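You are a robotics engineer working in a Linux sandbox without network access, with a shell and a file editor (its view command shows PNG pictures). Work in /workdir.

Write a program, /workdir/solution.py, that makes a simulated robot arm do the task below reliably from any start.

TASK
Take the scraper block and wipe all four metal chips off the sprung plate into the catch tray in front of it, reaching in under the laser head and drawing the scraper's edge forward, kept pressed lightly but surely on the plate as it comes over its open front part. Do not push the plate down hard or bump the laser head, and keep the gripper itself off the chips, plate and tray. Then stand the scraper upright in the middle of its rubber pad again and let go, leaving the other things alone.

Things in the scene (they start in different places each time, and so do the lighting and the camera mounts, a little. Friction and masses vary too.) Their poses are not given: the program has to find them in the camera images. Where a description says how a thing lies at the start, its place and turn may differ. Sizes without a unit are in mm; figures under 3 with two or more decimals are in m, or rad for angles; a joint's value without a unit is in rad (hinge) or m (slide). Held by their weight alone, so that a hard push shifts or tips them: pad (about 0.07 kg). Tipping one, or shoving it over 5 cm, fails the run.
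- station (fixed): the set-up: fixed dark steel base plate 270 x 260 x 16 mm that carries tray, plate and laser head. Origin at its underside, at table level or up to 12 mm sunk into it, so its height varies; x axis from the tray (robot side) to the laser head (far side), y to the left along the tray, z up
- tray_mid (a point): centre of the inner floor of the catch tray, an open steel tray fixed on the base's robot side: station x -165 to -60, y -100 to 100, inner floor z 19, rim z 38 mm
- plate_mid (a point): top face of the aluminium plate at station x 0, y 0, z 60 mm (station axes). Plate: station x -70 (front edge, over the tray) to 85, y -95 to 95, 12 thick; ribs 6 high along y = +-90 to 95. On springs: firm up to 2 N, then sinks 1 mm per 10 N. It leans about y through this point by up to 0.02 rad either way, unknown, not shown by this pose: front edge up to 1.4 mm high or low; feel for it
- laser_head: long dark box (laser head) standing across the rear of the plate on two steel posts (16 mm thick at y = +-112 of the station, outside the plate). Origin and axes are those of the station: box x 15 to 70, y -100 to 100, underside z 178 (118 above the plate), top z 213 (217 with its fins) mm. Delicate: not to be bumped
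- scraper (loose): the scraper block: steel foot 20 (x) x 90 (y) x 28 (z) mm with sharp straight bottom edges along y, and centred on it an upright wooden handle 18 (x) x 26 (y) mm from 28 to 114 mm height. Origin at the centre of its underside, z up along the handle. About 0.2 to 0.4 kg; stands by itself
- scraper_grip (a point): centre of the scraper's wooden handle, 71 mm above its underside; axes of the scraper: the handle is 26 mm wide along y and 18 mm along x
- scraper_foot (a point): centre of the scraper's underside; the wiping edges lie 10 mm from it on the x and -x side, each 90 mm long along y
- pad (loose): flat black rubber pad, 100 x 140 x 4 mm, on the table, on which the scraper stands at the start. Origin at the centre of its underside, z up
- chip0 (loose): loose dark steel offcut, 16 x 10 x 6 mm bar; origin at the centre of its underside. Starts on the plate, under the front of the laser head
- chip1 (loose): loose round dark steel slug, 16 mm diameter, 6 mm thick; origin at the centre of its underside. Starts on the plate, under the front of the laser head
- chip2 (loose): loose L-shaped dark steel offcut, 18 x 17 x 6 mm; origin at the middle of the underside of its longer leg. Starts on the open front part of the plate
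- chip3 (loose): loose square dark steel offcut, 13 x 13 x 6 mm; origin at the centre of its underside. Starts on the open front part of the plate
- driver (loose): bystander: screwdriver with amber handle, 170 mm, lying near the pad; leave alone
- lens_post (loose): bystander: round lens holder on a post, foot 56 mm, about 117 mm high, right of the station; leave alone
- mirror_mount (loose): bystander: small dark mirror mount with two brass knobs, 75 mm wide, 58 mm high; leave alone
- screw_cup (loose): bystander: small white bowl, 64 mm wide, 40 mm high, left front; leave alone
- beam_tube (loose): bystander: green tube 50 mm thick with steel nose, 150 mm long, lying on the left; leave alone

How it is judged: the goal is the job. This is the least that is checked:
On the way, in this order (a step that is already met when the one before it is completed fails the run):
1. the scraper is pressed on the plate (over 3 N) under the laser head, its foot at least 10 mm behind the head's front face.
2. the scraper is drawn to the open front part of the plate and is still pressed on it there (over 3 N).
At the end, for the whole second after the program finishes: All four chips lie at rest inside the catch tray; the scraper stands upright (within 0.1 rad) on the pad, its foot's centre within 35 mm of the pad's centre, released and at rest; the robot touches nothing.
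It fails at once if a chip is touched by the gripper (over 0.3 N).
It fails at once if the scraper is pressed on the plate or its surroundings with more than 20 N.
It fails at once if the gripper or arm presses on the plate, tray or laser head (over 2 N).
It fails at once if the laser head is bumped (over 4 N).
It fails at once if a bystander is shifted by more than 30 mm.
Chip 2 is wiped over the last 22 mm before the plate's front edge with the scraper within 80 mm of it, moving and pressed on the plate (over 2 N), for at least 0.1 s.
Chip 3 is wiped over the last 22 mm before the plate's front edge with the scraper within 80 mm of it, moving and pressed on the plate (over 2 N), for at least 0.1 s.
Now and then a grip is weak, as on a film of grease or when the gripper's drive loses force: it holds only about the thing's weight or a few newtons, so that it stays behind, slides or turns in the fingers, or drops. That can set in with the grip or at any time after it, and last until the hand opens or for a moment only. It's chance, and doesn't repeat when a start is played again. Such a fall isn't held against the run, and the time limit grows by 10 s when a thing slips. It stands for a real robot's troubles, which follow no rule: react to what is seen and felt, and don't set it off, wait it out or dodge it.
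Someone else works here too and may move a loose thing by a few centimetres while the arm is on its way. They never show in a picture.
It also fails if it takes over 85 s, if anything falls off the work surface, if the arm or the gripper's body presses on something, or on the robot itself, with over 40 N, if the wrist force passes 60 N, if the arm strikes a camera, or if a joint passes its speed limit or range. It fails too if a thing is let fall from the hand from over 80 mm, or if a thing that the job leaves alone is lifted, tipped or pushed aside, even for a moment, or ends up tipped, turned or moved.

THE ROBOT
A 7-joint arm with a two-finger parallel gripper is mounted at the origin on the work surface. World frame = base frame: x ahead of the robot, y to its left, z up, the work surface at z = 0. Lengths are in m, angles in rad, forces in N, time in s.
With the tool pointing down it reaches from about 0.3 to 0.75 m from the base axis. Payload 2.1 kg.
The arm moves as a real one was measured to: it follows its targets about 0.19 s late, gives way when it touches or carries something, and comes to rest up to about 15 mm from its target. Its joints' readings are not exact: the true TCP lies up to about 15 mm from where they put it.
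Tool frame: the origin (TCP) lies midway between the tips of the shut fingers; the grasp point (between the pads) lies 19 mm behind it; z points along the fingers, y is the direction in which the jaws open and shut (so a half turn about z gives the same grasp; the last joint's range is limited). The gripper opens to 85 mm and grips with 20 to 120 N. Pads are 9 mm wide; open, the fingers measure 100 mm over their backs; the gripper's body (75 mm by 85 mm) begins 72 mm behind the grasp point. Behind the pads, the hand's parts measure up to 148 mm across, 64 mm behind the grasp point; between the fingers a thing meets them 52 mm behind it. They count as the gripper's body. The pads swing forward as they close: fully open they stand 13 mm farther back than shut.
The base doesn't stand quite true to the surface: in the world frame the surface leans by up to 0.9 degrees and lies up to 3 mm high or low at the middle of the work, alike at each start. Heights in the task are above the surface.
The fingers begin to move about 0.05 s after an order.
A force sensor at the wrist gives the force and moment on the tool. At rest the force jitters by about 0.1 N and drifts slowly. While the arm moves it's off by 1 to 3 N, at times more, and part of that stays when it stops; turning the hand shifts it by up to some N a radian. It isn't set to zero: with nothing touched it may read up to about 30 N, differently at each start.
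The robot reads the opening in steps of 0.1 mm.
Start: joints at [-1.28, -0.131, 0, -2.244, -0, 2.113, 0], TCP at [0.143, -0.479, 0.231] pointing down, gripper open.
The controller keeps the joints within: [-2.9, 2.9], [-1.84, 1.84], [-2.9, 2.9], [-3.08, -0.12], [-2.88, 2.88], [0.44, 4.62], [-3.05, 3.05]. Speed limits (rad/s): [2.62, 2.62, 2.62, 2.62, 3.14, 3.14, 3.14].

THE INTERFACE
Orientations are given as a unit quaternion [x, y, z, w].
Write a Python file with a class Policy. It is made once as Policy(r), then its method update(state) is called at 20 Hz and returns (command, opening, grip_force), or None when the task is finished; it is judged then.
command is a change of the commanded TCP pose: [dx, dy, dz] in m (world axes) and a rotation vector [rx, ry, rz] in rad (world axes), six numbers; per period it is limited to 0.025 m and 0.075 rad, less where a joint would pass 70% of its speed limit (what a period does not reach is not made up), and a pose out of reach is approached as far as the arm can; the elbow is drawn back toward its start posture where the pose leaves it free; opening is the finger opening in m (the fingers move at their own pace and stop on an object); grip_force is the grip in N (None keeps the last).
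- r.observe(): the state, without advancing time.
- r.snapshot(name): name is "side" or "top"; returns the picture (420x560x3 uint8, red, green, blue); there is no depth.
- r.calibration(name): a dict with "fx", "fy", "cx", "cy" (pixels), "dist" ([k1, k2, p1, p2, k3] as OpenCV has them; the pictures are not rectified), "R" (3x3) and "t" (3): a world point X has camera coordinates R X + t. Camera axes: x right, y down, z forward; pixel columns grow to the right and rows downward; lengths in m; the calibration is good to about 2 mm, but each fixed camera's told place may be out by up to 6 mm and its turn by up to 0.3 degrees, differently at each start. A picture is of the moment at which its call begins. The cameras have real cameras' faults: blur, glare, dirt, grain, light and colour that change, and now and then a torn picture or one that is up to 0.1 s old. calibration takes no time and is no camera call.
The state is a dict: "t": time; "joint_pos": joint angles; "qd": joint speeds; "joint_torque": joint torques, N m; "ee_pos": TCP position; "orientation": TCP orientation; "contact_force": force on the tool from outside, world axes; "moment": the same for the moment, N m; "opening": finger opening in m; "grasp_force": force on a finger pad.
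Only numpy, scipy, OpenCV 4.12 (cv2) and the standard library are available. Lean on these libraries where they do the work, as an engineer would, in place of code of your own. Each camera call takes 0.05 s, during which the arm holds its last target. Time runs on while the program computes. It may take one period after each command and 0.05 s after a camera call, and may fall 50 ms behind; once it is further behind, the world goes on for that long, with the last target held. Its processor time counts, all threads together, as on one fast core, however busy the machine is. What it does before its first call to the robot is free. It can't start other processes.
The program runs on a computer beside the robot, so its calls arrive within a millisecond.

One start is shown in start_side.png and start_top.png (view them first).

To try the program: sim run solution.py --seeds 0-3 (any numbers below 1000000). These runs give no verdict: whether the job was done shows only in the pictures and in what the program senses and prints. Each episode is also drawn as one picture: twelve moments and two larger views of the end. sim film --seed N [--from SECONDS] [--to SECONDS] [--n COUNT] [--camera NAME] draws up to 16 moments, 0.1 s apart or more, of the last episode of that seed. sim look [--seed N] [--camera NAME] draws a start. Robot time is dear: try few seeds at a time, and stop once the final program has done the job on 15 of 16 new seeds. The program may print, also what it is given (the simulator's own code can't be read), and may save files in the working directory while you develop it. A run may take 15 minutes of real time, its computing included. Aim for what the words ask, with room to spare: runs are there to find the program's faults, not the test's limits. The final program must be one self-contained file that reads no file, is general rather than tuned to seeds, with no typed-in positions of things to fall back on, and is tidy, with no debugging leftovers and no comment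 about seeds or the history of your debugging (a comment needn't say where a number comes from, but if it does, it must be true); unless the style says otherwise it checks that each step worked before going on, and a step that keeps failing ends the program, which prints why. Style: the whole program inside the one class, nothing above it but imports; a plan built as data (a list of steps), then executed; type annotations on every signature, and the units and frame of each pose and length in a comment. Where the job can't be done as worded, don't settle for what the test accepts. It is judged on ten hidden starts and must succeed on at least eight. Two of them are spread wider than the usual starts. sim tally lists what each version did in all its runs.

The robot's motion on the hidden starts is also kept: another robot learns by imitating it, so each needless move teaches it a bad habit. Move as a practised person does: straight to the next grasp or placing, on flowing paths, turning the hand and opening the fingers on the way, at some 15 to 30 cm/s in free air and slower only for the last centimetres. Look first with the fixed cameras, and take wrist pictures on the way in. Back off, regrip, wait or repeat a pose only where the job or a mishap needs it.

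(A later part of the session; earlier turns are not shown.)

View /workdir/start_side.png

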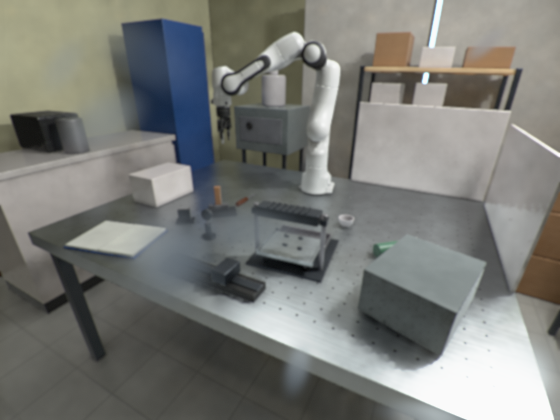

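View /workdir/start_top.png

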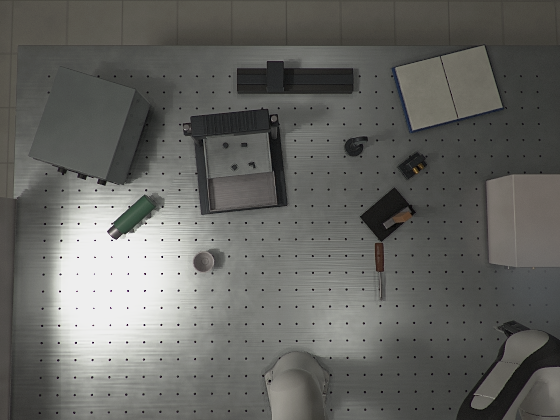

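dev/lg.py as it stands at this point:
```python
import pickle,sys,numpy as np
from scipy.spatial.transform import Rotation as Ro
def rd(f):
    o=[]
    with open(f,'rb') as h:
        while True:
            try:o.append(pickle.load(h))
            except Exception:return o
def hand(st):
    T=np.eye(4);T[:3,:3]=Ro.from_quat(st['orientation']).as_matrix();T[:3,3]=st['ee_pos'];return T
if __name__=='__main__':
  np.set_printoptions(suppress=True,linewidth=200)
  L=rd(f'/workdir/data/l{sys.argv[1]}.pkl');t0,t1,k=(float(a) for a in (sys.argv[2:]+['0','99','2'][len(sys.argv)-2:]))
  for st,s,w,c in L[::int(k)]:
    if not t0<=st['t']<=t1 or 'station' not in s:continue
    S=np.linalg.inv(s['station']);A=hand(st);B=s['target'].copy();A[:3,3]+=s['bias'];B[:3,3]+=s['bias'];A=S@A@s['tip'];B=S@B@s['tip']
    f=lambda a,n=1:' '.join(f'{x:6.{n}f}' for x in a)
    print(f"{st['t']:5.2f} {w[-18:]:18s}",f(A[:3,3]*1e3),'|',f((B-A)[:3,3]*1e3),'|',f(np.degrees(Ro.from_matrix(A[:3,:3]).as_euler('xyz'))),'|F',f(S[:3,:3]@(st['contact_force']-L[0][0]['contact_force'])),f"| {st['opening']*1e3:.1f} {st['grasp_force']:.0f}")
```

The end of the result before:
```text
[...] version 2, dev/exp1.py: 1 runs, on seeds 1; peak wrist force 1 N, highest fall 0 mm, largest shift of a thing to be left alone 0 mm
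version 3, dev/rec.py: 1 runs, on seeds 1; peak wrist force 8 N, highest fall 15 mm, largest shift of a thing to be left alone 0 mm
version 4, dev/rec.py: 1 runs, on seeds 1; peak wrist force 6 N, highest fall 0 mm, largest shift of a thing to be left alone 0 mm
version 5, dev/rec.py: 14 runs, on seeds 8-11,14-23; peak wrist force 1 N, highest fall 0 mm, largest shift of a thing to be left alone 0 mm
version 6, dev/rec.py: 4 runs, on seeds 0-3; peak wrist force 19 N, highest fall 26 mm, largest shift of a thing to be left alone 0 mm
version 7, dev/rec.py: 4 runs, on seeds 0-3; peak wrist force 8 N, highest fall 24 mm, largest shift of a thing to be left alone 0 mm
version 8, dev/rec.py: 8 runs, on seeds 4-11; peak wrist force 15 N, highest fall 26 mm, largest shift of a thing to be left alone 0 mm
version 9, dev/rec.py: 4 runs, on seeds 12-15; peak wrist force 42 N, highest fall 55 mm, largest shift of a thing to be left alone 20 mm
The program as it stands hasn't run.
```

```bash
cd /workdir/dev; cat drop.py; OMP_NUM_THREADS=1 python3 - <<'E'
from lg import *
np.set_printoptions(suppress=True,linewidth=200,precision=2)
for s in (12,14):
    L=rd(f'../data/l{s}.pkl');print(s, L[-1][1]['pad'][:3,3])
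    for st,sn,w,c in L[::5]:
        if 'stand' in w: print(f"{st['t']:5.2f} {w[-22:]:22s}",st['joint_pos'],(st['ee_pos']*1e3).round(),((sn['target'][:3,3]-st['ee_pos'])*1e3).round(),round(st['opening']*1e3,1))
E
```

View /workdir/pics/part_4_14.png

```text

_Rb = Policy
class Policy(_Rb):
    def update(s, st):
        o=super().update(st)
        if not hasattr(s,'_when'):
            s._when=WHEN[int(abs(s.cal['top']['t'][0])*1e6)%len(WHEN)];s._t0=None;print('inject',s._when)
        if s._t0 is None and s._where().startswith(s._when[0]): s._t0=st['t']+s._when[1]
        if o is not None and s._t0 is not None and s._t0<=st['t']<s._t0+.3: o=(o[0],.024,o[2])
        return o
12 [ 0.44 -0.18 -0.  ]
21.27 stand_up/glide         [-0.69  0.46 -0.15 -1.68  0.52  1.5   0.56] [ 442. -271.  178.] [ 4. 10. -1.] 52.0
21.52 stand_up/glide         [-0.7   0.46 -0.1  -1.67  0.48  1.5   0.55] [ 447. -260.  178.] [ 19.  24. -11.] 52.0
21.77 stand_up/glide         [-0.67  0.5  -0.01 -1.61  0.39  1.5   0.5 ] [ 469. -229.  169.] [ 23.  27. -16.] 52.0
22.02 stand_up/glide         [-0.6   0.59  0.07 -1.5   0.28  1.47  0.42] [ 494. -194.  151.] [ 26.  28. -12.] 52.0
22.27 stand_up/glide         [-0.51  0.68  0.12 -1.37  0.16  1.43  0.33] [ 521. -159.  137.] [ 24.  27. -12.] 52.0
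22.52 stand_up/glide         [-0.4   0.77  0.15 -1.25  0.05  1.39  0.24] [ 547. -127.  124.] [16. 18. -9.] 52.0
22.77 stand_up/glide         [-0.32  0.84  0.15 -1.15 -0.02  1.36  0.17] [ 563. -107.  113.] [ 5.  5. -1.] 52.0
23.02 stand_up/glide         [-0.3   0.86  0.15 -1.11 -0.03  1.35  0.14] [ 570. -102.  110.] [-4.  2. -5.] 52.0
23.27 stand_up/glide         [-0.3   0.87  0.14 -1.12 -0.03  1.35  0.13] [ 566. -107.  107.] [ -7.   9. -20.] 52.0
23.52 stand_up/glide         [-0.29  0.87  0.13 -1.18 -0.03  1.41  0.13] [ 561. -101.   83.] [-10.   5. -18.] 52.0
23.77 stand_up/glide         [-0.28  0.86  0.12 -1.26 -0.03  1.49  0.13] [552. -99.  56.] [ -9.   6. -13.] 52.0
24.02 stand_up/glide         [-0.28  0.85  0.11 -1.33 -0.02  1.55  0.12] [543. -96.  40.] [ -6.   5. -13.] 52.0
24.27 stand_up/settle        [-0.28  0.84  0.1  -1.38 -0.01  1.59  0.12] [536. -93.  26.] [-0.  2. -3.] 52.0
24.52 stand_up/touch_down    [-0.27  0.84  0.1  -1.39 -0.01  1.6   0.12] [534. -92.  23.] [ 1.  1. -5.] 52.0
24.77 stand_up/touch_down    [-0.27  0.84  0.09 -1.39 -0.    1.61  0.12] [535. -92.  21.] [  0.   1. -10.] 52.0
25.02 stand_up/touch_down    [-0.26  0.84  0.08 -1.41  0.    1.62  0.12] [533. -91.  16.] [  2.   0. -13.] 52.0
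25.27 stand_up/touch_down    [-0.26  0.84  0.08 -1.41  0.01  1.63  0.11] [533. -91.  12.] [  2.   1. -15.] 52.0
25.52 stand_up/touch_down    [-0.26  0.85  0.08 -1.41  0.01  1.64  0.11] [533. -91.   5.] [  3.   0. -15.] 52.0
25.77 stand_up/glide         [-0.26  0.86  0.07 -1.41  0.01  1.64  0.11] [533. -91.   4.] [ 3.  0. -0.] 52.0
26.02 stand_up/take          [-0.25  0.86  0.07 -1.4   0.01  1.64  0.11] [535. -91.   5.] [0. 0. 4.] 52.0
26.27 stand_up/take          [-0.25  0.85  0.07 -1.4   0.01  1.64  0.11] [539. -91.   9.] [-4.  1.  1.] 24.1
26.52 stand_up/glide         [-0.25  0.85  0.07 -1.4   0.02  1.64  0.11] [539. -91.   9.] [ 2. -1. 19.] 21.1
26.77 stand_up/glide         [-0.25  0.85  0.06 -1.36  0.02  1.59  0.11] [541. -93.  25.] [13. -4. 43.] 21.1
27.02 stand_up/glide         [-0.25  0.82  0.06 -1.27  0.02  1.49  0.1 ] [560. -99.  74.] [-2. -9. 50.] 21.1
27.27 stand_up/glide         [-0.25  0.68  0.06 -1.34  0.01  1.53  0.  ] [ 573. -107.  129.] [-31. -15.  42.] 21.1
27.52 stand_up/glide         [-0.27  0.38  0.06 -1.6  -0.02  1.78 -0.17] [ 594. -132.  210.] [-73.  -2. -11.] 21.1
27.77 stand_up/glide         [-0.3   0.06  0.04 -1.9  -0.01  2.   -0.37] [ 568. -156.  278.] [-66.  11. -66.] 21.1
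28.02 stand_up/glide         [-0.32 -0.08 -0.01 -2.29  0.1   2.26 -0.63] [ 495. -148.  196.] [-2. -2. 19.] 21.1
28.27 stand_up/glide         [-0.32 -0.17 -0.06 -2.51  0.22  2.39 -0.83] [ 444. -141.  158.] [52. -7. 57.] 21.1
28.52 stand_up/glide         [-0.32 -0.23 -0.03 -2.4   0.18  2.29 -0.73] [ 477. -142.  226.] [ 52.  12. -36.] 21.1
28.77 stand_up/glide         [-0.29  0.01  0.06 -2.15  0.03  2.08 -0.36] [ 505. -110.  200.] [  53.    7. -100.] 21.1
29.02 stand_up/glide         [-0.25  0.39  0.06 -1.8   0.01  1.87 -0.11] [540. -96. 132.] [  -3.    5. -115.] 21.1
14 [ 0.54 -0.32  0.  ]
 9.92 stand_up/glide         [-0.91  1.13  0.34 -0.48  0.13  1.17  0.84] [ 541. -397.  192.] [ 5.  1. -2.] 52.7
10.17 stand_up/glide         [-0.91  1.13  0.37 -0.48  0.1   1.17  0.83] [ 544. -392.  193.] [10. -0. -7.] 52.0
10.42 stand_up/glide         [-0.88  1.13  0.39 -0.48  0.03  1.15  0.72] [ 543. -379.  185.] [21. -7. -7.] 52.0
10.67 stand_up/glide         [-0.83  1.15  0.37 -0.48 -0.01  1.14  0.56] [ 546. -361.  171.] [ 34. -18.  -2.] 52.0
10.92 stand_up/glide         [-0.73  1.15  0.28 -0.48 -0.03  1.12  0.35] [ 547. -346.  159.] [ 49. -25.  -0.] 52.0
11.17 stand_up/glide         [-0.63  1.15  0.16 -0.48 -0.04  1.12  0.1 ] [ 553. -331.  149.] [ 59. -30.  -1.] 52.0
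11.42 stand_up/glide         [-0.52  1.15  0.04 -0.48 -0.05  1.16 -0.14] [ 567. -325.  139.] [ 61. -28.  -1.] 52.0
11.67 stand_up/glide         [-0.43  1.17 -0.07 -0.48 -0.07  1.22 -0.37] [ 586. -322.  128.] [ 57. -23.   1.] 52.0
11.92 stand_up/glide         [-0.35  1.19 -0.13 -0.48 -0.09  1.28 -0.56] [ 606. -321.  121.] [ 47. -19.   1.] 52.0
12.17 stand_up/glide         [-0.31  1.2  -0.18 -0.48 -0.11  1.33 -0.7 ] [ 624. -321.  116.] [ 36. -15.   1.] 52.0
12.42 stand_up/glide         [-0.28  1.21 -0.21 -0.48 -0.12  1.37 -0.79] [ 634. -323.  113.] [ 27. -12.   3.] 52.0
12.67 stand_up/glide         [-0.27  1.21 -0.25 -0.48 -0.11  1.37 -0.81] [ 635. -328.  114.] [24. -8. -8.] 52.0
12.92 stand_up/glide         [-0.27  1.23 -0.27 -0.48 -0.08  1.39 -0.82] [ 636. -329.  104.] [ 18.  -9. -17.] 52.0
13.17 stand_up/glide         [-0.27  1.26 -0.28 -0.48 -0.07  1.42 -0.82] [ 635. -333.   81.] [ 13.  -9. -18.] 52.0
13.42 stand_up/glide         [-0.27  1.29 -0.29 -0.48 -0.07  1.44 -0.82] [ 632. -337.   60.] [ 10.  -7. -19.] 52.0
13.67 stand_up/glide         [-0.28  1.32 -0.29 -0.48 -0.06  1.47 -0.82] [ 631. -343.   40.] [  7.  -3. -14.] 52.0
13.92 stand_up/settle        [-0.28  1.34 -0.29 -0.48 -0.05  1.49 -0.82] [ 629. -343.   23.] [ 8. -3. -0.] 52.0
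14.17 stand_up/settle        [-0.28  1.35 -0.29 -0.48 -0.05  1.49 -0.82] [ 629. -343.   21.] [ 8. -3.  2.] 52.0
14.42 stand_up/settle        [-0.28  1.35 -0.29 -0.48 -0.05  1.49 -0.82] [ 629. -344.   21.] [ 8. -2.  2.] 52.0
14.67 stand_up/settle        [-0.28  1.35 -0.29 -0.48 -0.04  1.49 -0.82] [ 629. -344.   21.] [ 8. -2.  2.] 52.0
14.92 stand_up/touch_down    [-0.28  1.35 -0.3  -0.48 -0.04  1.49 -0.82] [ 629. -344.   21.] [ 8. -2.  0.] 52.0
15.17 stand_up/touch_down    [-0.28  1.35 -0.3  -0.48 -0.04  1.49 -0.81] [ 629. -343.   21.] [ 7. -2. -7.] 52.0
15.42 stand_up/touch_down    [-0.28  1.35 -0.3  -0.48 -0.03  1.5  -0.81] [ 629. -343.   19.] [  8.  -3. -11.] 52.0
15.67 stand_up/touch_down    [-0.28  1.36 -0.3  -0.48 -0.03  1.51 -0.81] [ 629. -343.   11.] [  8.  -3. -11.] 52.0
15.92 stand_up/glide         [-0.28  1.36 -0.3  -0.48 -0.03  1.51 -0.81] [ 629. -343.   11.] [ 7. -3. -2.] 52.0
16.17 stand_up/take/settle   [-0.28  1.36 -0.31 -0.47 -0.03  1.51 -0.81] [ 630. -344.   11.] [ 7. -2.  6.] 52.0
16.42 stand_up/take/settle   [-0.28  1.36 -0.31 -0.47 -0.03  1.51 -0.81] [ 631. -345.   14.] [ 6. -1.  3.] 52.0
16.67 stand_up/take/settle   [-0.28  1.36 -0.31 -0.47 -0.03  1.51 -0.81] [ 632. -345.   16.] [ 5. -1.  1.] 52.0
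16.92 stand_up/take/settle   [-0.28  1.36 -0.31 -0.47 -0.03  1.51 -0.81] [ 632. -345.   16.] [ 5. -1.  1.] 52.0
17.17 stand_up/take          [-0.28  1.36 -0.31 -0.47 -0.03  1.51 -0.81] [ 632. -345.   16.] [ 5. -1.  1.] 52.0
17.42 stand_up/take          [-0.28  1.36 -0.31 -0.47 -0.03  1.51 -0.81] [ 632. -345.   17.] [ 5. -1.  0.] 24.4
17.67 stand_up/glide         [-0.28  1.36 -0.31 -0.47 -0.03  1.51 -0.81] [ 632. -345.   17.] [ 9.  1. 19.] 21.8
17.92 stand_up/glide         [-0.28  1.34 -0.31 -0.47 -0.02  1.48 -0.81] [ 631. -339.   29.] [20. -1. 47.] 21.8
18.17 stand_up/glide         [-0.26  1.27 -0.32 -0.46 -0.02  1.41 -0.82] [ 638. -332.   82.] [11. -3. 53.] 21.8
18.42 stand_up/glide         [-0.3   1.27 -0.32 -0.29  0.02  1.28 -0.86] [ 639. -326.  143.] [-13.  -6.  47.] 21.8
18.67 stand_up/glide         [-0.41  1.25 -0.26 -0.16  0.13  1.28 -0.93] [ 654. -348.  196.] [-52.  18.  26.] 21.8
18.92 stand_up/glide         [-0.54  1.2  -0.21 -0.13  0.31  1.31 -1.02] [ 664. -373.  247.] [-75.  45. -29.] 21.8
19.17 stand_up/glide         [-0.63  1.22 -0.2  -0.13  0.52  1.4  -1.1 ] [ 686. -390.  255.] [-111.   64.  -50.] 21.8
19.42 stand_up/glide         [-0.73  1.29 -0.21 -0.14  0.8   1.49 -1.23] [ 698. -420.  238.] [-138.   93.  -49.] 21.8
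19.67 stand_up/glide         [-0.84  1.37 -0.23 -0.14  1.08  1.53 -1.4 ] [ 688. -457.  224.] [-139.  130.  -59.] 21.8
19.92 stand_up/glide         [-0.89  1.47 -0.24 -0.15  1.26  1.56 -1.53] [ 686. -469.  189.] [-140.  141.  -61.] 21.8
20.17 stand_up/glide         [-0.9   1.56 -0.27 -0.15  1.35  1.58 -1.62] [ 680. -471.  133.] [-135.  143.  -31.] 21.8
20.42 and_up/set_down/settle [-0.91  1.6  -0.3  -0.15  1.4   1.59 -1.66] [ 673. -475.  109.] [-127.  147.   -8.] 21.8
20.67 and_up/set_down/settle [-0.92  1.6  -0.32 -0.15  1.43  1.59 -1.68] [ 673. -476.  109.] [-127.  149.   -8.] 21.8
20.92 and_up/set_down/settle [-0.92  1.61 -0.34 -0.14  1.46  1.59 -1.68] [ 673. -476.  110.] [-127.  149.   -9.] 21.8
21.17 and_up/set_down/settle [-0.92  1.62 -0.36 -0.13  1.49  1.59 -1.7 ] [ 673. -476.  111.] [-127.  148.  -10.] 21.8
21.42 stand_up/set_down      [-0.92  1.63 -0.37 -0.12  1.51  1.59 -1.7 ] [ 673. -476.  112.] [-127.  148.  -11.] 27.7
21.67 tand_up/set_down/glide [-0.93  1.63 -0.37 -0.11  1.53  1.57 -1.7 ] [ 671. -474.  114.] [-135.  141.   -7.] 64.3
```

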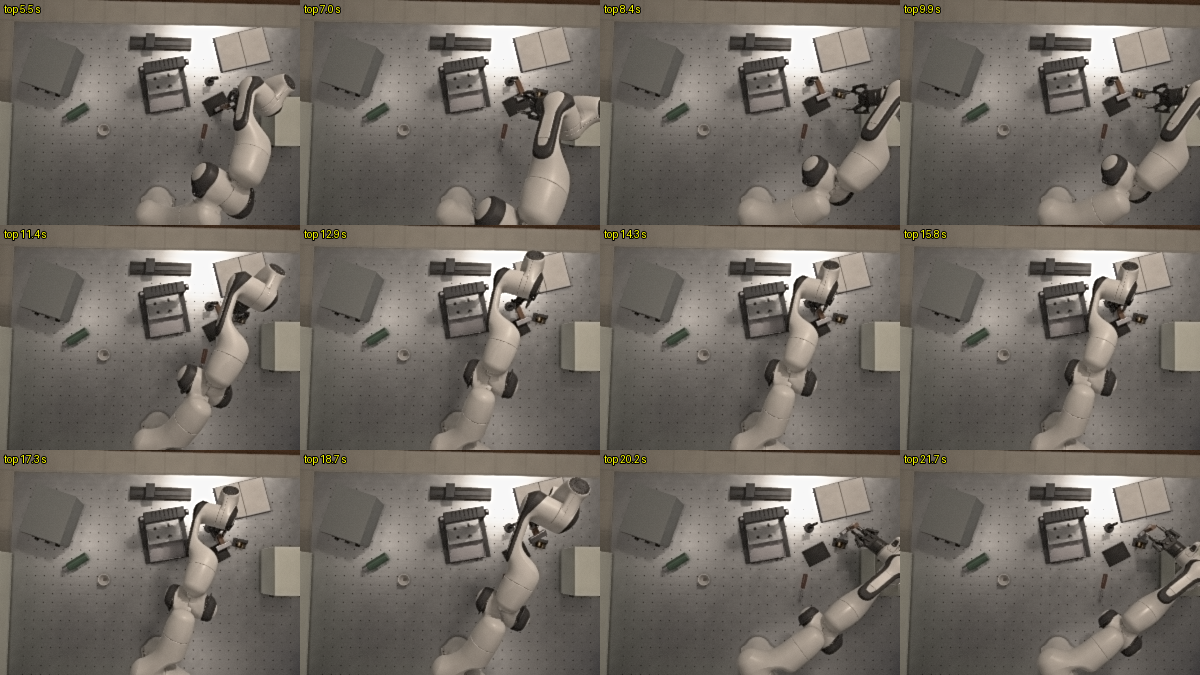

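```bash
cd /workdir/dev; OMP_NUM_THREADS=1 python3 - <<'E'
from lg import *
np.set_printoptions(suppress=True,linewidth=220,precision=2)
L=rd(f'../data/l12.pkl')
for st,sn,w,c in L:
    if 26.3<st['t']<28.6: print(f"{st['t']:5.2f}",st['qd'],(st['ee_pos']*1e3).round(),(sn['target'][:3,3]*1e3).round(),(c*1e3).round(),(st['contact_force']-L[0][0]['contact_force']).round(1))
print(L[-20][1]['tip'])
for s in (12,13,14,15):
    L=rd(f'../data/l{s}.pkl');last=None
    for st,sn,w,c in L:
        if w.split('/')[0]!=last: last=w.split('/')[0];print(s,round(st['t'],1),last,None if sn['scraper'] is None else (sn['scraper'][:3,3].round(3),sn['scraper'][:3,2]),sn['bias']*1e3)
E
```

View /workdir/pics/part_3_13.png

```text
26.32 [ 0.01 -0.01 -0.01 -0.    0.01 -0.02  0.  ] [539. -92.   9.] [536. -91.  10.] [-0.  0.  1.  0.  1.  0.] [-0.5  0.3 -0.1]
26.37 [ 0.01  0.   -0.   -0.   -0.   -0.   -0.  ] [539. -92.   9.] [537. -91.  13.] [ 1. -0.  3.  0.  1.  0.] [ 0.4 -0.2 -1.1]
26.42 [ 0.01 -0.   -0.01 -0.    0.   -0.   -0.  ] [539. -92.   9.] [538. -91.  17.] [ 1. -0.  4.  0.  1. -0.] [-0.2 -0.2 -1. ]
26.47 [ 0.01 -0.   -0.01  0.    0.   -0.01  0.  ] [539. -92.   9.] [540. -92.  22.] [ 2. -1.  6.  1.  1. -0.] [ 0.3 -0.4 -1.1]
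26.52 [ 0.01 -0.   -0.    0.01  0.01 -0.03  0.  ] [539. -91.   9.] [542. -93.  28.] [ 2. -1.  8.  0.  1. -0.] [ 0.3 -0.1 -2. ]
26.57 [ 0.   -0.   -0.01  0.03  0.01 -0.07 -0.01] [539. -91.  10.] [544. -93.  35.] [ 3. -1.  9.  0.  0. -0.] [-0.3 -0.2 -3.6]
26.62 [ 0.    0.   -0.01  0.09  0.   -0.16 -0.01] [539. -92.  11.] [546. -94.  42.] [ 3. -1. 10. -0. -1. -0.] [-0.3  0.1 -3.4]
26.67 [-0.   -0.   -0.01  0.18  0.   -0.25 -0.  ] [539. -92.  14.] [549. -95.  51.] [ 4. -1. 10. -0. -1. -0.] [-0.3  0.4 -3.6]
26.72 [-0.   -0.01 -0.01  0.27  0.01 -0.34 -0.  ] [540. -92.  18.] [552. -96.  59.] [ 3. -1. 10. -0. -2. -0.] [ 0.   0.6 -3. ]
26.77 [-0.   -0.03 -0.01  0.35  0.01 -0.41  0.  ] [541. -93.  25.] [554. -97.  68.] [ 3. -1. 10. -0. -4.  2.] [ 0.5  0.1 -4.2]
26.82 [-0.   -0.05 -0.    0.4   0.01 -0.46 -0.  ] [544. -94.  33.] [556. -98.  78.] [  2.  -1.  10.  -1. -11.   8.] [ 0.3 -0.9 -3.5]
26.87 [ 0.   -0.07 -0.01  0.44  0.01 -0.48  0.  ] [547. -95.  43.] [ 557. -100.   89.] [  1.  -2.  10.  -1. -18.  14.] [ 0.9 -0.9 -3.3]
26.92 [ 0.   -0.1  -0.    0.42  0.   -0.43 -0.02] [551. -96.  53.] [ 558. -103.  100.] [ -0.  -2.  11.  -1. -24.  19.] [ 0.3 -1.4 -2.1]
26.97 [ 0.   -0.16 -0.    0.32 -0.   -0.3  -0.09] [555. -98.  64.] [ 558. -105.  112.] [ -2.  -3.  11.  -2. -29.  24.] [ 0.6 -0.6 -2.4]
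27.02 [ 0.   -0.26 -0.    0.15 -0.   -0.12 -0.17] [560. -99.  74.] [ 557. -108.  124.] [ -3.  -3.  12.  -3. -33.  28.] [ 1.9 -0.7 -2.2]
27.07 [ 0.   -0.36  0.   -0.01 -0.   -0.02 -0.27] [ 564. -100.   84.] [ 556. -111.  135.] [ -4.  -3.  12.  -4. -36.  31.] [ 1.3 -0.4 -3.1]
27.12 [ 0.   -0.46 -0.01 -0.14  0.    0.   -0.35] [ 567. -101.   95.] [ 553. -114.  145.] [ -5.  -4.  11.  -6. -42.  33.] [ 1.4  0.4 -2.9]
27.17 [-0.   -0.6  -0.01 -0.35 -0.03  0.14 -0.43] [ 569. -102.  106.] [ 550. -116.  155.] [ -6.  -4.   9.  -8. -47.  34.] [ 0.4  0.9 -2.2]
27.22 [ 0.   -0.77 -0.02 -0.61 -0.1   0.39 -0.51] [ 571. -104.  118.] [ 546. -119.  163.] [ -7.  -4.   8.  -7. -47.  34.] [-0.1 -0.3 -2. ]
27.27 [-0.   -0.94 -0.03 -0.87 -0.15  0.64 -0.57] [ 573. -107.  129.] [ 541. -122.  171.] [ -8.  -3.   7.  -4. -46.  34.] [ 1.6 -0.6 -3.4]
27.32 [-0.01 -1.08 -0.02 -1.02 -0.17  0.9  -0.62] [ 575. -111.  141.] [ 537. -125.  178.] [ -9.  -2.   6.  -0. -43.  34.] [ 0.5 -0.5 -4.9]
27.37 [-0.04 -1.19 -0.02 -1.06 -0.17  1.08 -0.66] [ 579. -116.  154.] [ 532. -128.  185.] [-11.  -1.   3.   4. -34.  31.] [ 0.8 -0.  -5.2]
27.42 [-0.08 -1.28 -0.02 -1.06 -0.12  1.12 -0.71] [ 585. -121.  170.] [ 528. -130.  190.] [-13.  -0.  -0.   7. -25.  28.] [ 1.   1.3 -3.5]
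27.47 [-0.11 -1.34 -0.02 -1.06 -0.05  1.08 -0.76] [ 590. -127.  189.] [ 525. -132.  195.] [-13.   0.  -4.   8. -20.  26.] [ 2.5  1.5 -3.9]
27.52 [-0.14 -1.38 -0.03 -1.07  0.    0.99 -0.8 ] [ 594. -132.  210.] [ 521. -134.  199.] [-13.   0.  -7.   9. -16.  24.] [ 1.   1.1 -3.3]
27.57 [-0.16 -1.4  -0.04 -1.08 -0.    0.89 -0.82] [ 594. -138.  231.] [ 518. -136.  202.] [-12.   1. -10.  12. -16.  22.] [ 0.7  0.5 -2.2]
27.62 [-0.16 -1.36 -0.06 -1.13  0.    0.81 -0.82] [ 591. -144.  251.] [ 514. -138.  205.] [-10.   1. -11.  15. -22.  23.] [ 0.1  0.8 -1. ]
27.67 [-0.15 -1.27 -0.08 -1.21  0.01  0.8  -0.8 ] [ 585. -149.  267.] [ 509. -141.  209.] [ -8.   1. -10.  18. -31.  26.] [ 0.2 -0.1  1.2]
27.72 [-0.13 -1.13 -0.1  -1.31  0.11  0.86 -0.83] [ 577. -154.  276.] [ 505. -143.  211.] [ -6.   1.  -8.  19. -35.  24.] [-1.  -0.5  1.6]
27.77 [-0.11 -0.96 -0.13 -1.42  0.24  0.99 -0.9 ] [ 568. -156.  278.] [ 502. -145.  213.] [ -5.   0.  -5.  16. -33.  19.] [-0.6 -0.1  2.8]
27.82 [-0.08 -0.78 -0.16 -1.51  0.38  1.13 -1.01] [ 559. -157.  273.] [ 500. -146.  214.] [ -3.  -0.  -0.  12. -30.  14.] [-1.3  0.1  2.2]
27.87 [-0.06 -0.61 -0.18 -1.58  0.48  1.17 -1.09] [ 548. -156.  262.] [ 497. -147.  214.] [ -1.  -1.   4.   8. -29.  10.] [-0.6 -1.9  1.1]
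27.92 [-0.05 -0.46 -0.2  -1.62  0.53  1.07 -1.1 ] [ 535. -155.  244.] [ 496. -149.  215.] [  2.  -2.   9.   4. -33.   7.] [ 0.1 -2.1  1.8]
27.97 [-0.04 -0.34 -0.22 -1.64  0.53  0.89 -1.04] [ 517. -152.  221.] [ 494. -149.  215.] [  6.  -3.  14.   0. -40.   6.] [ 1.3 -3.1  1.1]
28.02 [-0.04 -0.29 -0.23 -1.64  0.48  0.68 -0.95] [ 495. -148.  196.] [ 492. -150.  215.] [ 11.  -4.  18.  -3. -50.   7.] [ 1.6 -1.2 -2.3]
28.07 [-0.03 -0.28 -0.22 -1.48  0.43  0.63 -0.86] [ 470. -143.  171.] [ 491. -151.  214.] [ 14.  -5.  19.  -3. -59.   9.] [ -2.3  -0.  -10. ]
28.12 [-0.01 -0.33 -0.21 -1.13  0.41  0.61 -0.77] [ 450. -140.  153.] [ 489. -152.  213.] [ 13.  -5.  16.   2. -56.  11.] [ -3.7  -0.1 -10.8]
28.17 [ 0.   -0.41 -0.18 -0.71  0.43  0.53 -0.72] [ 439. -138.  145.] [ 489. -152.  213.] [ 11.  -3.  11.  -3. -22.  -0.] [ -4.6   0.4 -10.4]
28.22 [-0.   -0.48 -0.15 -0.31  0.5   0.42 -0.74] [ 438. -139.  147.] [ 492. -150.  215.] [  9.   1.   6. -17.  39. -24.] [-3.2  0.8 -9.7]
28.27 [ 0.02 -0.52 -0.16  0.02  0.5   0.26 -0.67] [ 444. -141.  158.] [ 496. -149.  215.] [  3.   2.  -1. -11.  49. -23.] [-1.6 -0.3 -5.4]
28.32 [-0.   -0.5  -0.09  0.23  0.19 -0.03 -0.24] [ 453. -145.  174.] [ 500. -146.  214.] [  2.   4.  -7. -11.  68. -29.] [-0.3 -2.  -3.5]
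28.37 [-0.   -0.38  0.04  0.41 -0.01 -0.17  0.16] [ 462. -149.  191.] [ 505. -143.  211.] [  4.   6. -11. -11.  91. -40.] [-0.4 -3.3 -0.4]
28.42 [-0.01 -0.19  0.15  0.57 -0.31 -0.58  0.65] [ 470. -149.  207.] [ 514. -138.  205.] [  7.   6. -15. -16. 115. -58.] [ 0.7 -1.9  0.8]
28.47 [-0.    0.04  0.29  0.67 -0.57 -0.89  1.1 ] [ 475. -147.  219.] [ 521. -134.  199.] [  9.   4. -15. -13.  99. -57.] [-0.6 -3.5  1.4]
28.52 [ 0.    0.27  0.42  0.72 -0.67 -0.97  1.38] [ 477. -142.  226.] [ 528. -130.  190.] [ 11.   2. -15. -11.  94. -61.] [-2.3 -2.1  1.3]
28.57 [ 0.02  0.57  0.49  0.78 -0.69 -0.92  1.53] [ 478. -135.  227.] [ 537. -125.  178.] [ 13.   2. -16.  -7. 101. -70.] [-2.2 -2.2  1.3]
[[-0.58 -0.    0.81 -0.05]
 [ 0.    1.   -0.   -0.  ]
 [-0.81 -0.   -0.58  0.04]
 [ 0.    0.    0.    1.  ]]
12 0.0 survey (array([ 0.46, -0.18,  0.  ]), array([0., 0., 1.])) [0. 0. 0.]
12 0.8 grasp (array([ 0.46, -0.18,  0.  ]), array([0., 0., 1.])) [0. 0. 0.]
12 4.7 carry (array([ 0.46, -0.18,  0.  ]), array([0., 0., 1.])) [ 0.41  8.56 -3.01]
12 6.7 wipe (array([ 0.46, -0.18,  0.  ]), array([0., 0., 1.])) [-1.89  5.45  0.16]
12 16.9 put_back (array([ 0.46, -0.18,  0.  ]), array([0., 0., 1.])) [ 0.41  8.56 -3.01]
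12 18.7 find_lost None [ 0.41  8.56 -3.01]
12 20.2 stand_up None [ 1.31  7.48 -6.3 ]
13 0.0 survey (array([ 0.45, -0.26,  0.  ]), array([0., 0., 1.])) [0. 0. 0.]
13 0.8 grasp (array([ 0.45, -0.26,  0.  ]), array([0., 0., 1.])) [0. 0. 0.]
13 4.4 carry (array([ 0.45, -0.26,  0.  ]), array([0., 0., 1.])) [ 5.15  5.69 -1.74]
13 6.0 find_lost None [ 5.15  5.69 -1.74]
13 8.5 stand_up None [ 5.31  4.82 -1.23]
13 15.2 find_lost None [ 5.31  4.82 -7.99]
13 17.7 stand_up None [ 5.49  5.29 -0.31]
13 23.5 find_lost None [ 5.49  5.29 -8.16]
13 26.0 stand_up None [5.49 5.79 0.64]
13 32.1 find_lost None [ 5.49  5.79 -8.28]
13 34.6 stand_up None [5.48 5.81 0.59]
13 40.7  None [ 5.48  5.81 -8.3 ]
14 0.0 survey (array([ 0.52, -0.34,  0.  ]), array([0., 0., 1.])) [0. 0. 0.]
14 0.8 grasp (array([ 0.52, -0.34,  0.  ]), array([0., 0., 1.])) [0. 0. 0.]
14 5.1 carry (array([ 0.52, -0.34,  0.  ]), array([0., 0., 1.])) [ 0.51  9.3  -2.02]
14 6.3 find_lost None [ 0.51  9.3  -2.02]
14 8.8 stand_up None [ 0.16  8.9  -1.69]
15 0.0 survey (array([ 0.54, -0.29,  0.  ]), array([0., 0., 1.])) [0. 0. 0.]
15 1.2 grasp (array([ 0.54, -0.29,  0.  ]), array([0., 0., 1.])) [0. 0. 0.]
15 5.1 carry (array([ 0.54, -0.29,  0.  ]), array([0., 0., 1.])) [ 1.64  7.45 -1.9 ]
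15 6.8 find_lost None [ 1.64  7.45 -1.9 ]
15 10.2 grasp (array([ 0.56, -0.14, -0.  ]), array([0., 0., 1.])) [ 1.3   6.34 -1.54]
15 15.0 carry (array([ 0.55, -0.14, -0.  ]), array([0., 0., 1.])) [ 0.75  7.08 -4.66]
15 17.4 wipe (array([ 0.55, -0.14, -0.  ]), array([0., 0., 1.])) [-2.35  5.1  -1.51]
15 22.8 put_back (array([ 0.55, -0.14, -0.  ]), array([0., 0., 1.])) [ 0.75  7.08 -4.66]
15 28.0 check (array([ 0.55, -0.28,  0.  ]), array([0., 0., 1.])) [ 0.75  7.08 -4.66]
15 28.1  (array([ 0.55, -0.28,  0.  ]), array([0., 0., 1.])) [ 0.75  7.08 -4.66]
```

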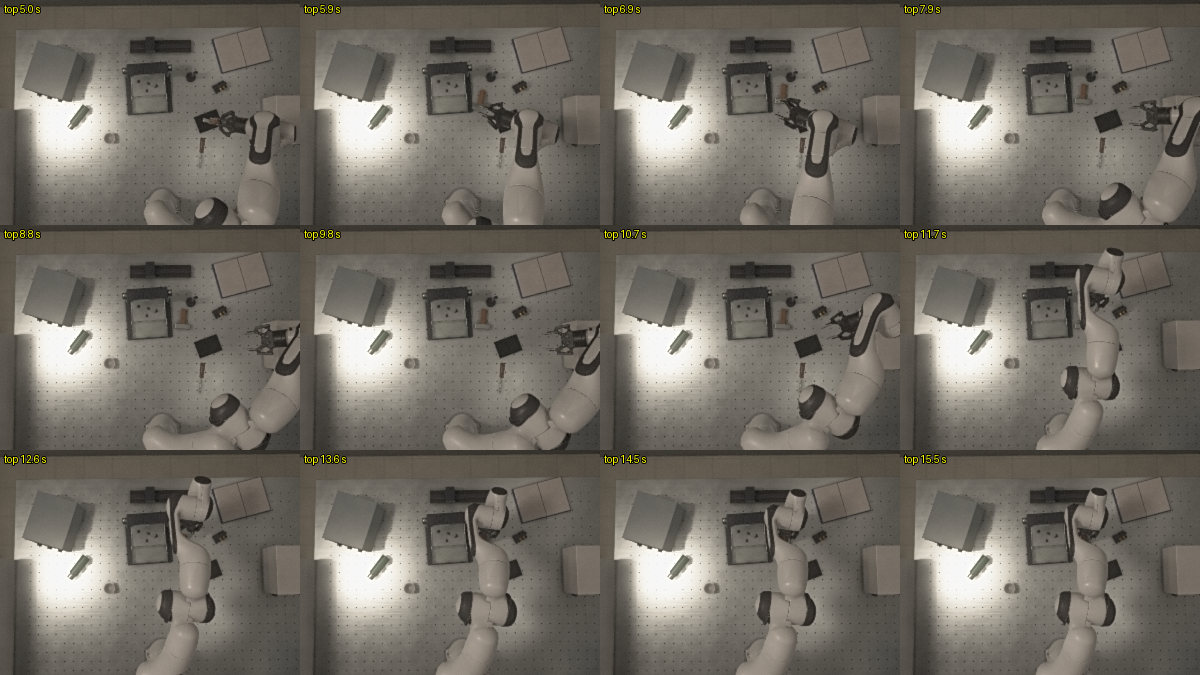

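```bash
cd /workdir/dev; OMP_NUM_THREADS=1 python3 - <<'E'
from lg import *
np.set_printoptions(suppress=True,linewidth=220,precision=2)
L=rd(f'../data/l13.pkl')
for st,sn,w,c in L:
    if 13.2<st['t']<15.4: print(f"{st['t']:5.2f}",w[-14:],st['joint_pos'][3].round(2),(st['ee_pos']*1e3).round(),(sn['target'][:3,3]*1e3).round(),(st['contact_force']-L[0][0]['contact_force']).round(1),round(st['opening']*1e3,1),round(st['grasp_force']))
print([round(st['opening']*1e3,1) for st,sn,w,c in L if 'carry' in w][:5])
L=rd(f'../data/l12.pkl')
for st,sn,w,c in L:
    if 25.3<st['t']<26.6: print(f"{st['t']:5.2f}",w[-14:],st['joint_pos'][3].round(2),(st['ee_pos']*1e3).round(),(sn['target'][:3,3]*1e3).round(),(st['contact_force']-L[0][0]['contact_force']).round(1),round(st['opening']*1e3,1),round(st['grasp_force']))
E
cd ..; sim film --seed 13 --from 13 --to 15.4 --n 6 --camera side
```

```text
13.22 stand_up/glide -1.08 [ 618. -135.   25.] [ 616. -132.   19.] [ 0.9 -0.7 -0.2] 52.0 0
13.28 stand_up/glide -1.09 [ 617. -135.   22.] [ 616. -132.   18.] [ 1.1 -0.4 -0.4] 52.0 0
13.32 stand_up/glide -1.09 [ 616. -134.   20.] [ 616. -132.   18.] [ 1.2 -0.8 -0.3] 52.0 0
13.38 tand_up/settle -1.1 [ 615. -134.   18.] [ 616. -132.   18.] [ 1.1 -0.6 -0.2] 52.0 0
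13.43 _up/touch_down -1.1 [ 615. -134.   17.] [ 616. -132.   17.] [ 1.3 -0.8 -0.6] 52.0 0
13.47 _up/touch_down -1.1 [ 615. -134.   17.] [ 616. -132.   15.] [ 1.  -0.9 -0.4] 52.0 0
13.53 _up/touch_down -1.11 [ 615. -134.   18.] [ 616. -132.   14.] [ 1.3 -0.9 -0.2] 52.0 0
13.57 _up/touch_down -1.11 [ 615. -134.   19.] [ 616. -132.   13.] [ 1.2 -0.9 -0.1] 52.0 0
13.62 _up/touch_down -1.11 [ 616. -134.   19.] [ 616. -132.   11.] [ 1.4 -1.  -0.2] 52.0 0
13.68 _up/touch_down -1.11 [ 616. -134.   19.] [ 616. -132.   10.] [ 1.5 -0.9  0.3] 52.0 0
13.72 _up/touch_down -1.11 [ 616. -134.   19.] [ 616. -132.    8.] [ 1.7 -0.6  0.6] 52.0 0
13.78 _up/touch_down -1.11 [ 616. -133.   18.] [ 616. -132.    7.] [ 1.7 -0.7  0.3] 52.0 0
13.82 _up/touch_down -1.11 [ 615. -133.   17.] [ 616. -132.    6.] [ 1.5 -1.1  0.2] 52.0 0
13.88 _up/touch_down -1.12 [ 615. -133.   16.] [ 616. -132.    4.] [ 1.2 -0.9  0.4] 52.0 0
13.93 _up/touch_down -1.12 [ 614. -133.   15.] [ 616. -132.    3.] [ 0.8 -0.8  0.2] 52.0 0
13.97 _up/touch_down -1.12 [ 614. -133.   14.] [ 616. -132.    1.] [ 1.1 -1.   0.3] 52.0 0
14.03 _up/touch_down -1.12 [ 613. -133.   13.] [ 616. -132.    0.] [ 1.3 -1.1 -0. ] 52.0 0
14.07 _up/touch_down -1.13 [ 613. -133.   13.] [ 616. -132.   -1.] [ 1.1 -0.6  0.5] 52.0 0
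14.12 _up/touch_down -1.13 [ 613. -133.   12.] [ 616. -132.   -3.] [ 1.2 -1.1  0.4] 52.0 0
14.18 _up/touch_down -1.13 [ 613. -133.   11.] [ 616. -132.   -4.] [ 1.3 -0.7  0.2] 52.0 0
14.22 _up/touch_down -1.13 [ 613. -133.   11.] [ 616. -132.   -6.] [ 1.3 -1.   0.1] 52.0 0
14.28 _up/touch_down -1.13 [ 613. -132.   10.] [ 616. -132.   -7.] [ 1.3 -0.9  0.1] 52.0 0
14.32 _up/touch_down -1.13 [ 613. -132.    8.] [ 616. -132.   -8.] [ 1.2 -0.8 -0.4] 52.0 0
14.38 _up/touch_down -1.13 [ 613. -132.    7.] [ 616. -132.  -10.] [ 2.  -0.6 -0. ] 52.0 0
14.43 stand_up/glide -1.13 [ 613. -132.    6.] [ 616. -132.   -9.] [ 4.  -0.2 10.9] 52.0 7
14.47 stand_up/glide -1.13 [ 613. -132.    6.] [ 616. -132.   -7.] [-0.1 -0.7  3. ] 52.0 1
14.53 stand_up/glide -1.13 [ 613. -132.    6.] [ 616. -132.   -3.] [1.2 0.1 5.4] 52.0 3
14.57 stand_up/glide -1.13 [ 613. -132.    6.] [ 616. -132.    1.] [ 1.1 -0.3  5. ] 52.0 3
14.62 stand_up/glide -1.13 [ 613. -132.    6.] [ 616. -132.    4.] [ 0.5 -0.4  4. ] 52.0 2
14.68 stand_up/glide -1.13 [ 613. -132.    6.] [ 616. -132.    8.] [ 0.  -0.3  3.4] 52.0 2
14.72 stand_up/glide -1.13 [ 614. -132.    6.] [ 616. -132.   11.] [-0.7 -0.4  2.2] 52.0 1
14.78 stand_up/glide -1.13 [ 614. -132.    7.] [ 616. -132.   12.] [ 0.4 -0.7  0.3] 52.0 0
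14.82 stand_up/glide -1.13 [ 614. -132.    7.] [ 616. -132.   12.] [ 0.8 -0.8 -0.2] 52.0 0
14.88 up/take/settle -1.12 [ 615. -132.    8.] [ 616. -132.   12.] [ 0.8 -0.9 -0.6] 52.0 0
14.93 stand_up/take -1.12 [ 616. -133.    9.] [ 616. -132.   12.] [ 1.5 -1.3  0.2] 52.0 0
14.97 stand_up/take -1.12 [ 618. -133.   10.] [ 616. -132.   12.] [ 1.8 -0.9  0. ] 52.0 0
15.03 stand_up/take -1.12 [ 618. -133.   11.] [ 616. -132.   12.] [ 1.4 -0.9 -0. ] 46.1 0
15.07 stand_up/take -1.12 [ 619. -133.   12.] [ 616. -132.   12.] [ 1.  -0.9  0.3] 38.6 0
15.12 stand_up/take -1.12 [ 619. -133.   12.] [ 616. -132.   12.] [ 1.8 -1.6 -0.1] 31.0 0
15.18 stand_up/take -1.12 [ 619. -133.   13.] [ 616. -132.   12.] [ 1.9 -1.   1.7] 24.0 38
15.22 ind_lost/glide -1.12 [ 619. -133.   13.] [ 615. -132.   13.] [ 1.3 -0.4  1.2] 20.6 109
15.28 ind_lost/glide -1.12 [ 619. -133.   13.] [ 614. -132.   15.] [ 1.7 -0.4  0.1] 20.6 109
15.32 ind_lost/glide -1.12 [ 619. -133.   13.] [ 612. -133.   18.] [ 1.5 -0.8 -0.4] 26.6 0
15.38 ind_lost/glide -1.12 [ 619. -133.   13.] [ 609. -133.   23.] [ 1.4 -0.5  0.4] 33.9 0
[15.7, 15.7, 15.7, 15.7, 15.7]
25.32 _up/touch_down -1.41 [533. -91.  11.] [536. -91.  -5.] [ 0.1 -0.6  0.4] 52.0 0
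25.37 _up/touch_down -1.41 [533. -91.   9.] [536. -91.  -6.] [ 0.3 -0.6 -0.1] 52.0 0
25.42 _up/touch_down -1.41 [533. -91.   8.] [536. -91.  -7.] [-0.  -0.4 -0.1] 52.0 0
25.47 _up/touch_down -1.41 [533. -91.   6.] [536. -91.  -9.] [-0.5 -0.6  0.5] 52.0 0
25.52 _up/touch_down -1.41 [533. -91.   5.] [536. -91. -10.] [-0.7 -0.4  0.7] 52.0 0
25.57 stand_up/glide -1.41 [532. -91.   3.] [536. -91.  -9.] [ 4.3 -1.4 12.5] 52.0 7
25.62 stand_up/glide -1.41 [533. -91.   4.] [536. -91.  -7.] [-2.4  0.2  3.9] 52.0 1
25.67 stand_up/glide -1.41 [533. -91.   4.] [536. -91.  -4.] [-1.4  0.3  6.7] 52.0 3
25.72 stand_up/glide -1.41 [533. -91.   4.] [536. -91.  -0.] [-1.5  0.2  6.5] 52.0 3
25.77 stand_up/glide -1.41 [533. -91.   4.] [536. -91.   4.] [-2.4  0.   5.5] 52.0 3
25.82 stand_up/glide -1.41 [533. -91.   4.] [536. -91.   7.] [-2.9  0.3  4.9] 52.0 2
25.87 stand_up/glide -1.41 [533. -91.   4.] [536. -91.   9.] [-3.1  0.5  3.2] 52.0 1
25.92 stand_up/glide -1.41 [533. -91.   4.] [536. -91.   9.] [-2.   0.4  1.4] 52.0 1
25.97 up/take/settle -1.4 [534. -91.   4.] [536. -91.   9.] [-0.8  0.1 -0. ] 52.0 0
26.02 stand_up/take -1.4 [535. -91.   5.] [536. -91.   9.] [-0.3 -0.1 -0. ] 52.0 0
26.07 stand_up/take -1.4 [537. -91.   6.] [536. -91.   9.] [-0.2  0.1 -0.2] 52.0 0
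26.12 stand_up/take -1.4 [538. -91.   7.] [536. -91.   9.] [ 0.6 -0.5 -0.2] 46.1 0
26.17 stand_up/take -1.4 [539. -91.   7.] [536. -91.   9.] [ 0.6 -0.5  0.4] 38.6 0
26.22 stand_up/take -1.4 [539. -91.   8.] [536. -91.   9.] [-0.  -0.   0.4] 31.0 0
26.27 stand_up/take -1.4 [539. -91.   9.] [536. -91.   9.] [ 0.6 -0.8  2. ] 24.1 42
26.32 stand_up/glide -1.4 [539. -92.   9.] [536. -91.  10.] [-0.5  0.3 -0.1] 21.1 108
26.37 stand_up/glide -1.4 [539. -92.   9.] [537. -91.  13.] [ 0.4 -0.2 -1.1] 21.1 108
26.42 stand_up/glide -1.4 [539. -92.   9.] [538. -91.  17.] [-0.2 -0.2 -1. ] 21.1 108
26.47 stand_up/glide -1.4 [539. -92.   9.] [540. -92.  22.] [ 0.3 -0.4 -1.1] 21.1 108
26.52 stand_up/glide -1.4 [539. -91.   9.] [542. -93.  28.] [ 0.3 -0.1 -2. ] 21.1 108
26.57 stand_up/glide -1.39 [539. -91.  10.] [544. -93.  35.] [-0.3 -0.2 -3.6] 21.1 108
picture: /workdir/pics/part_5_13.png
```

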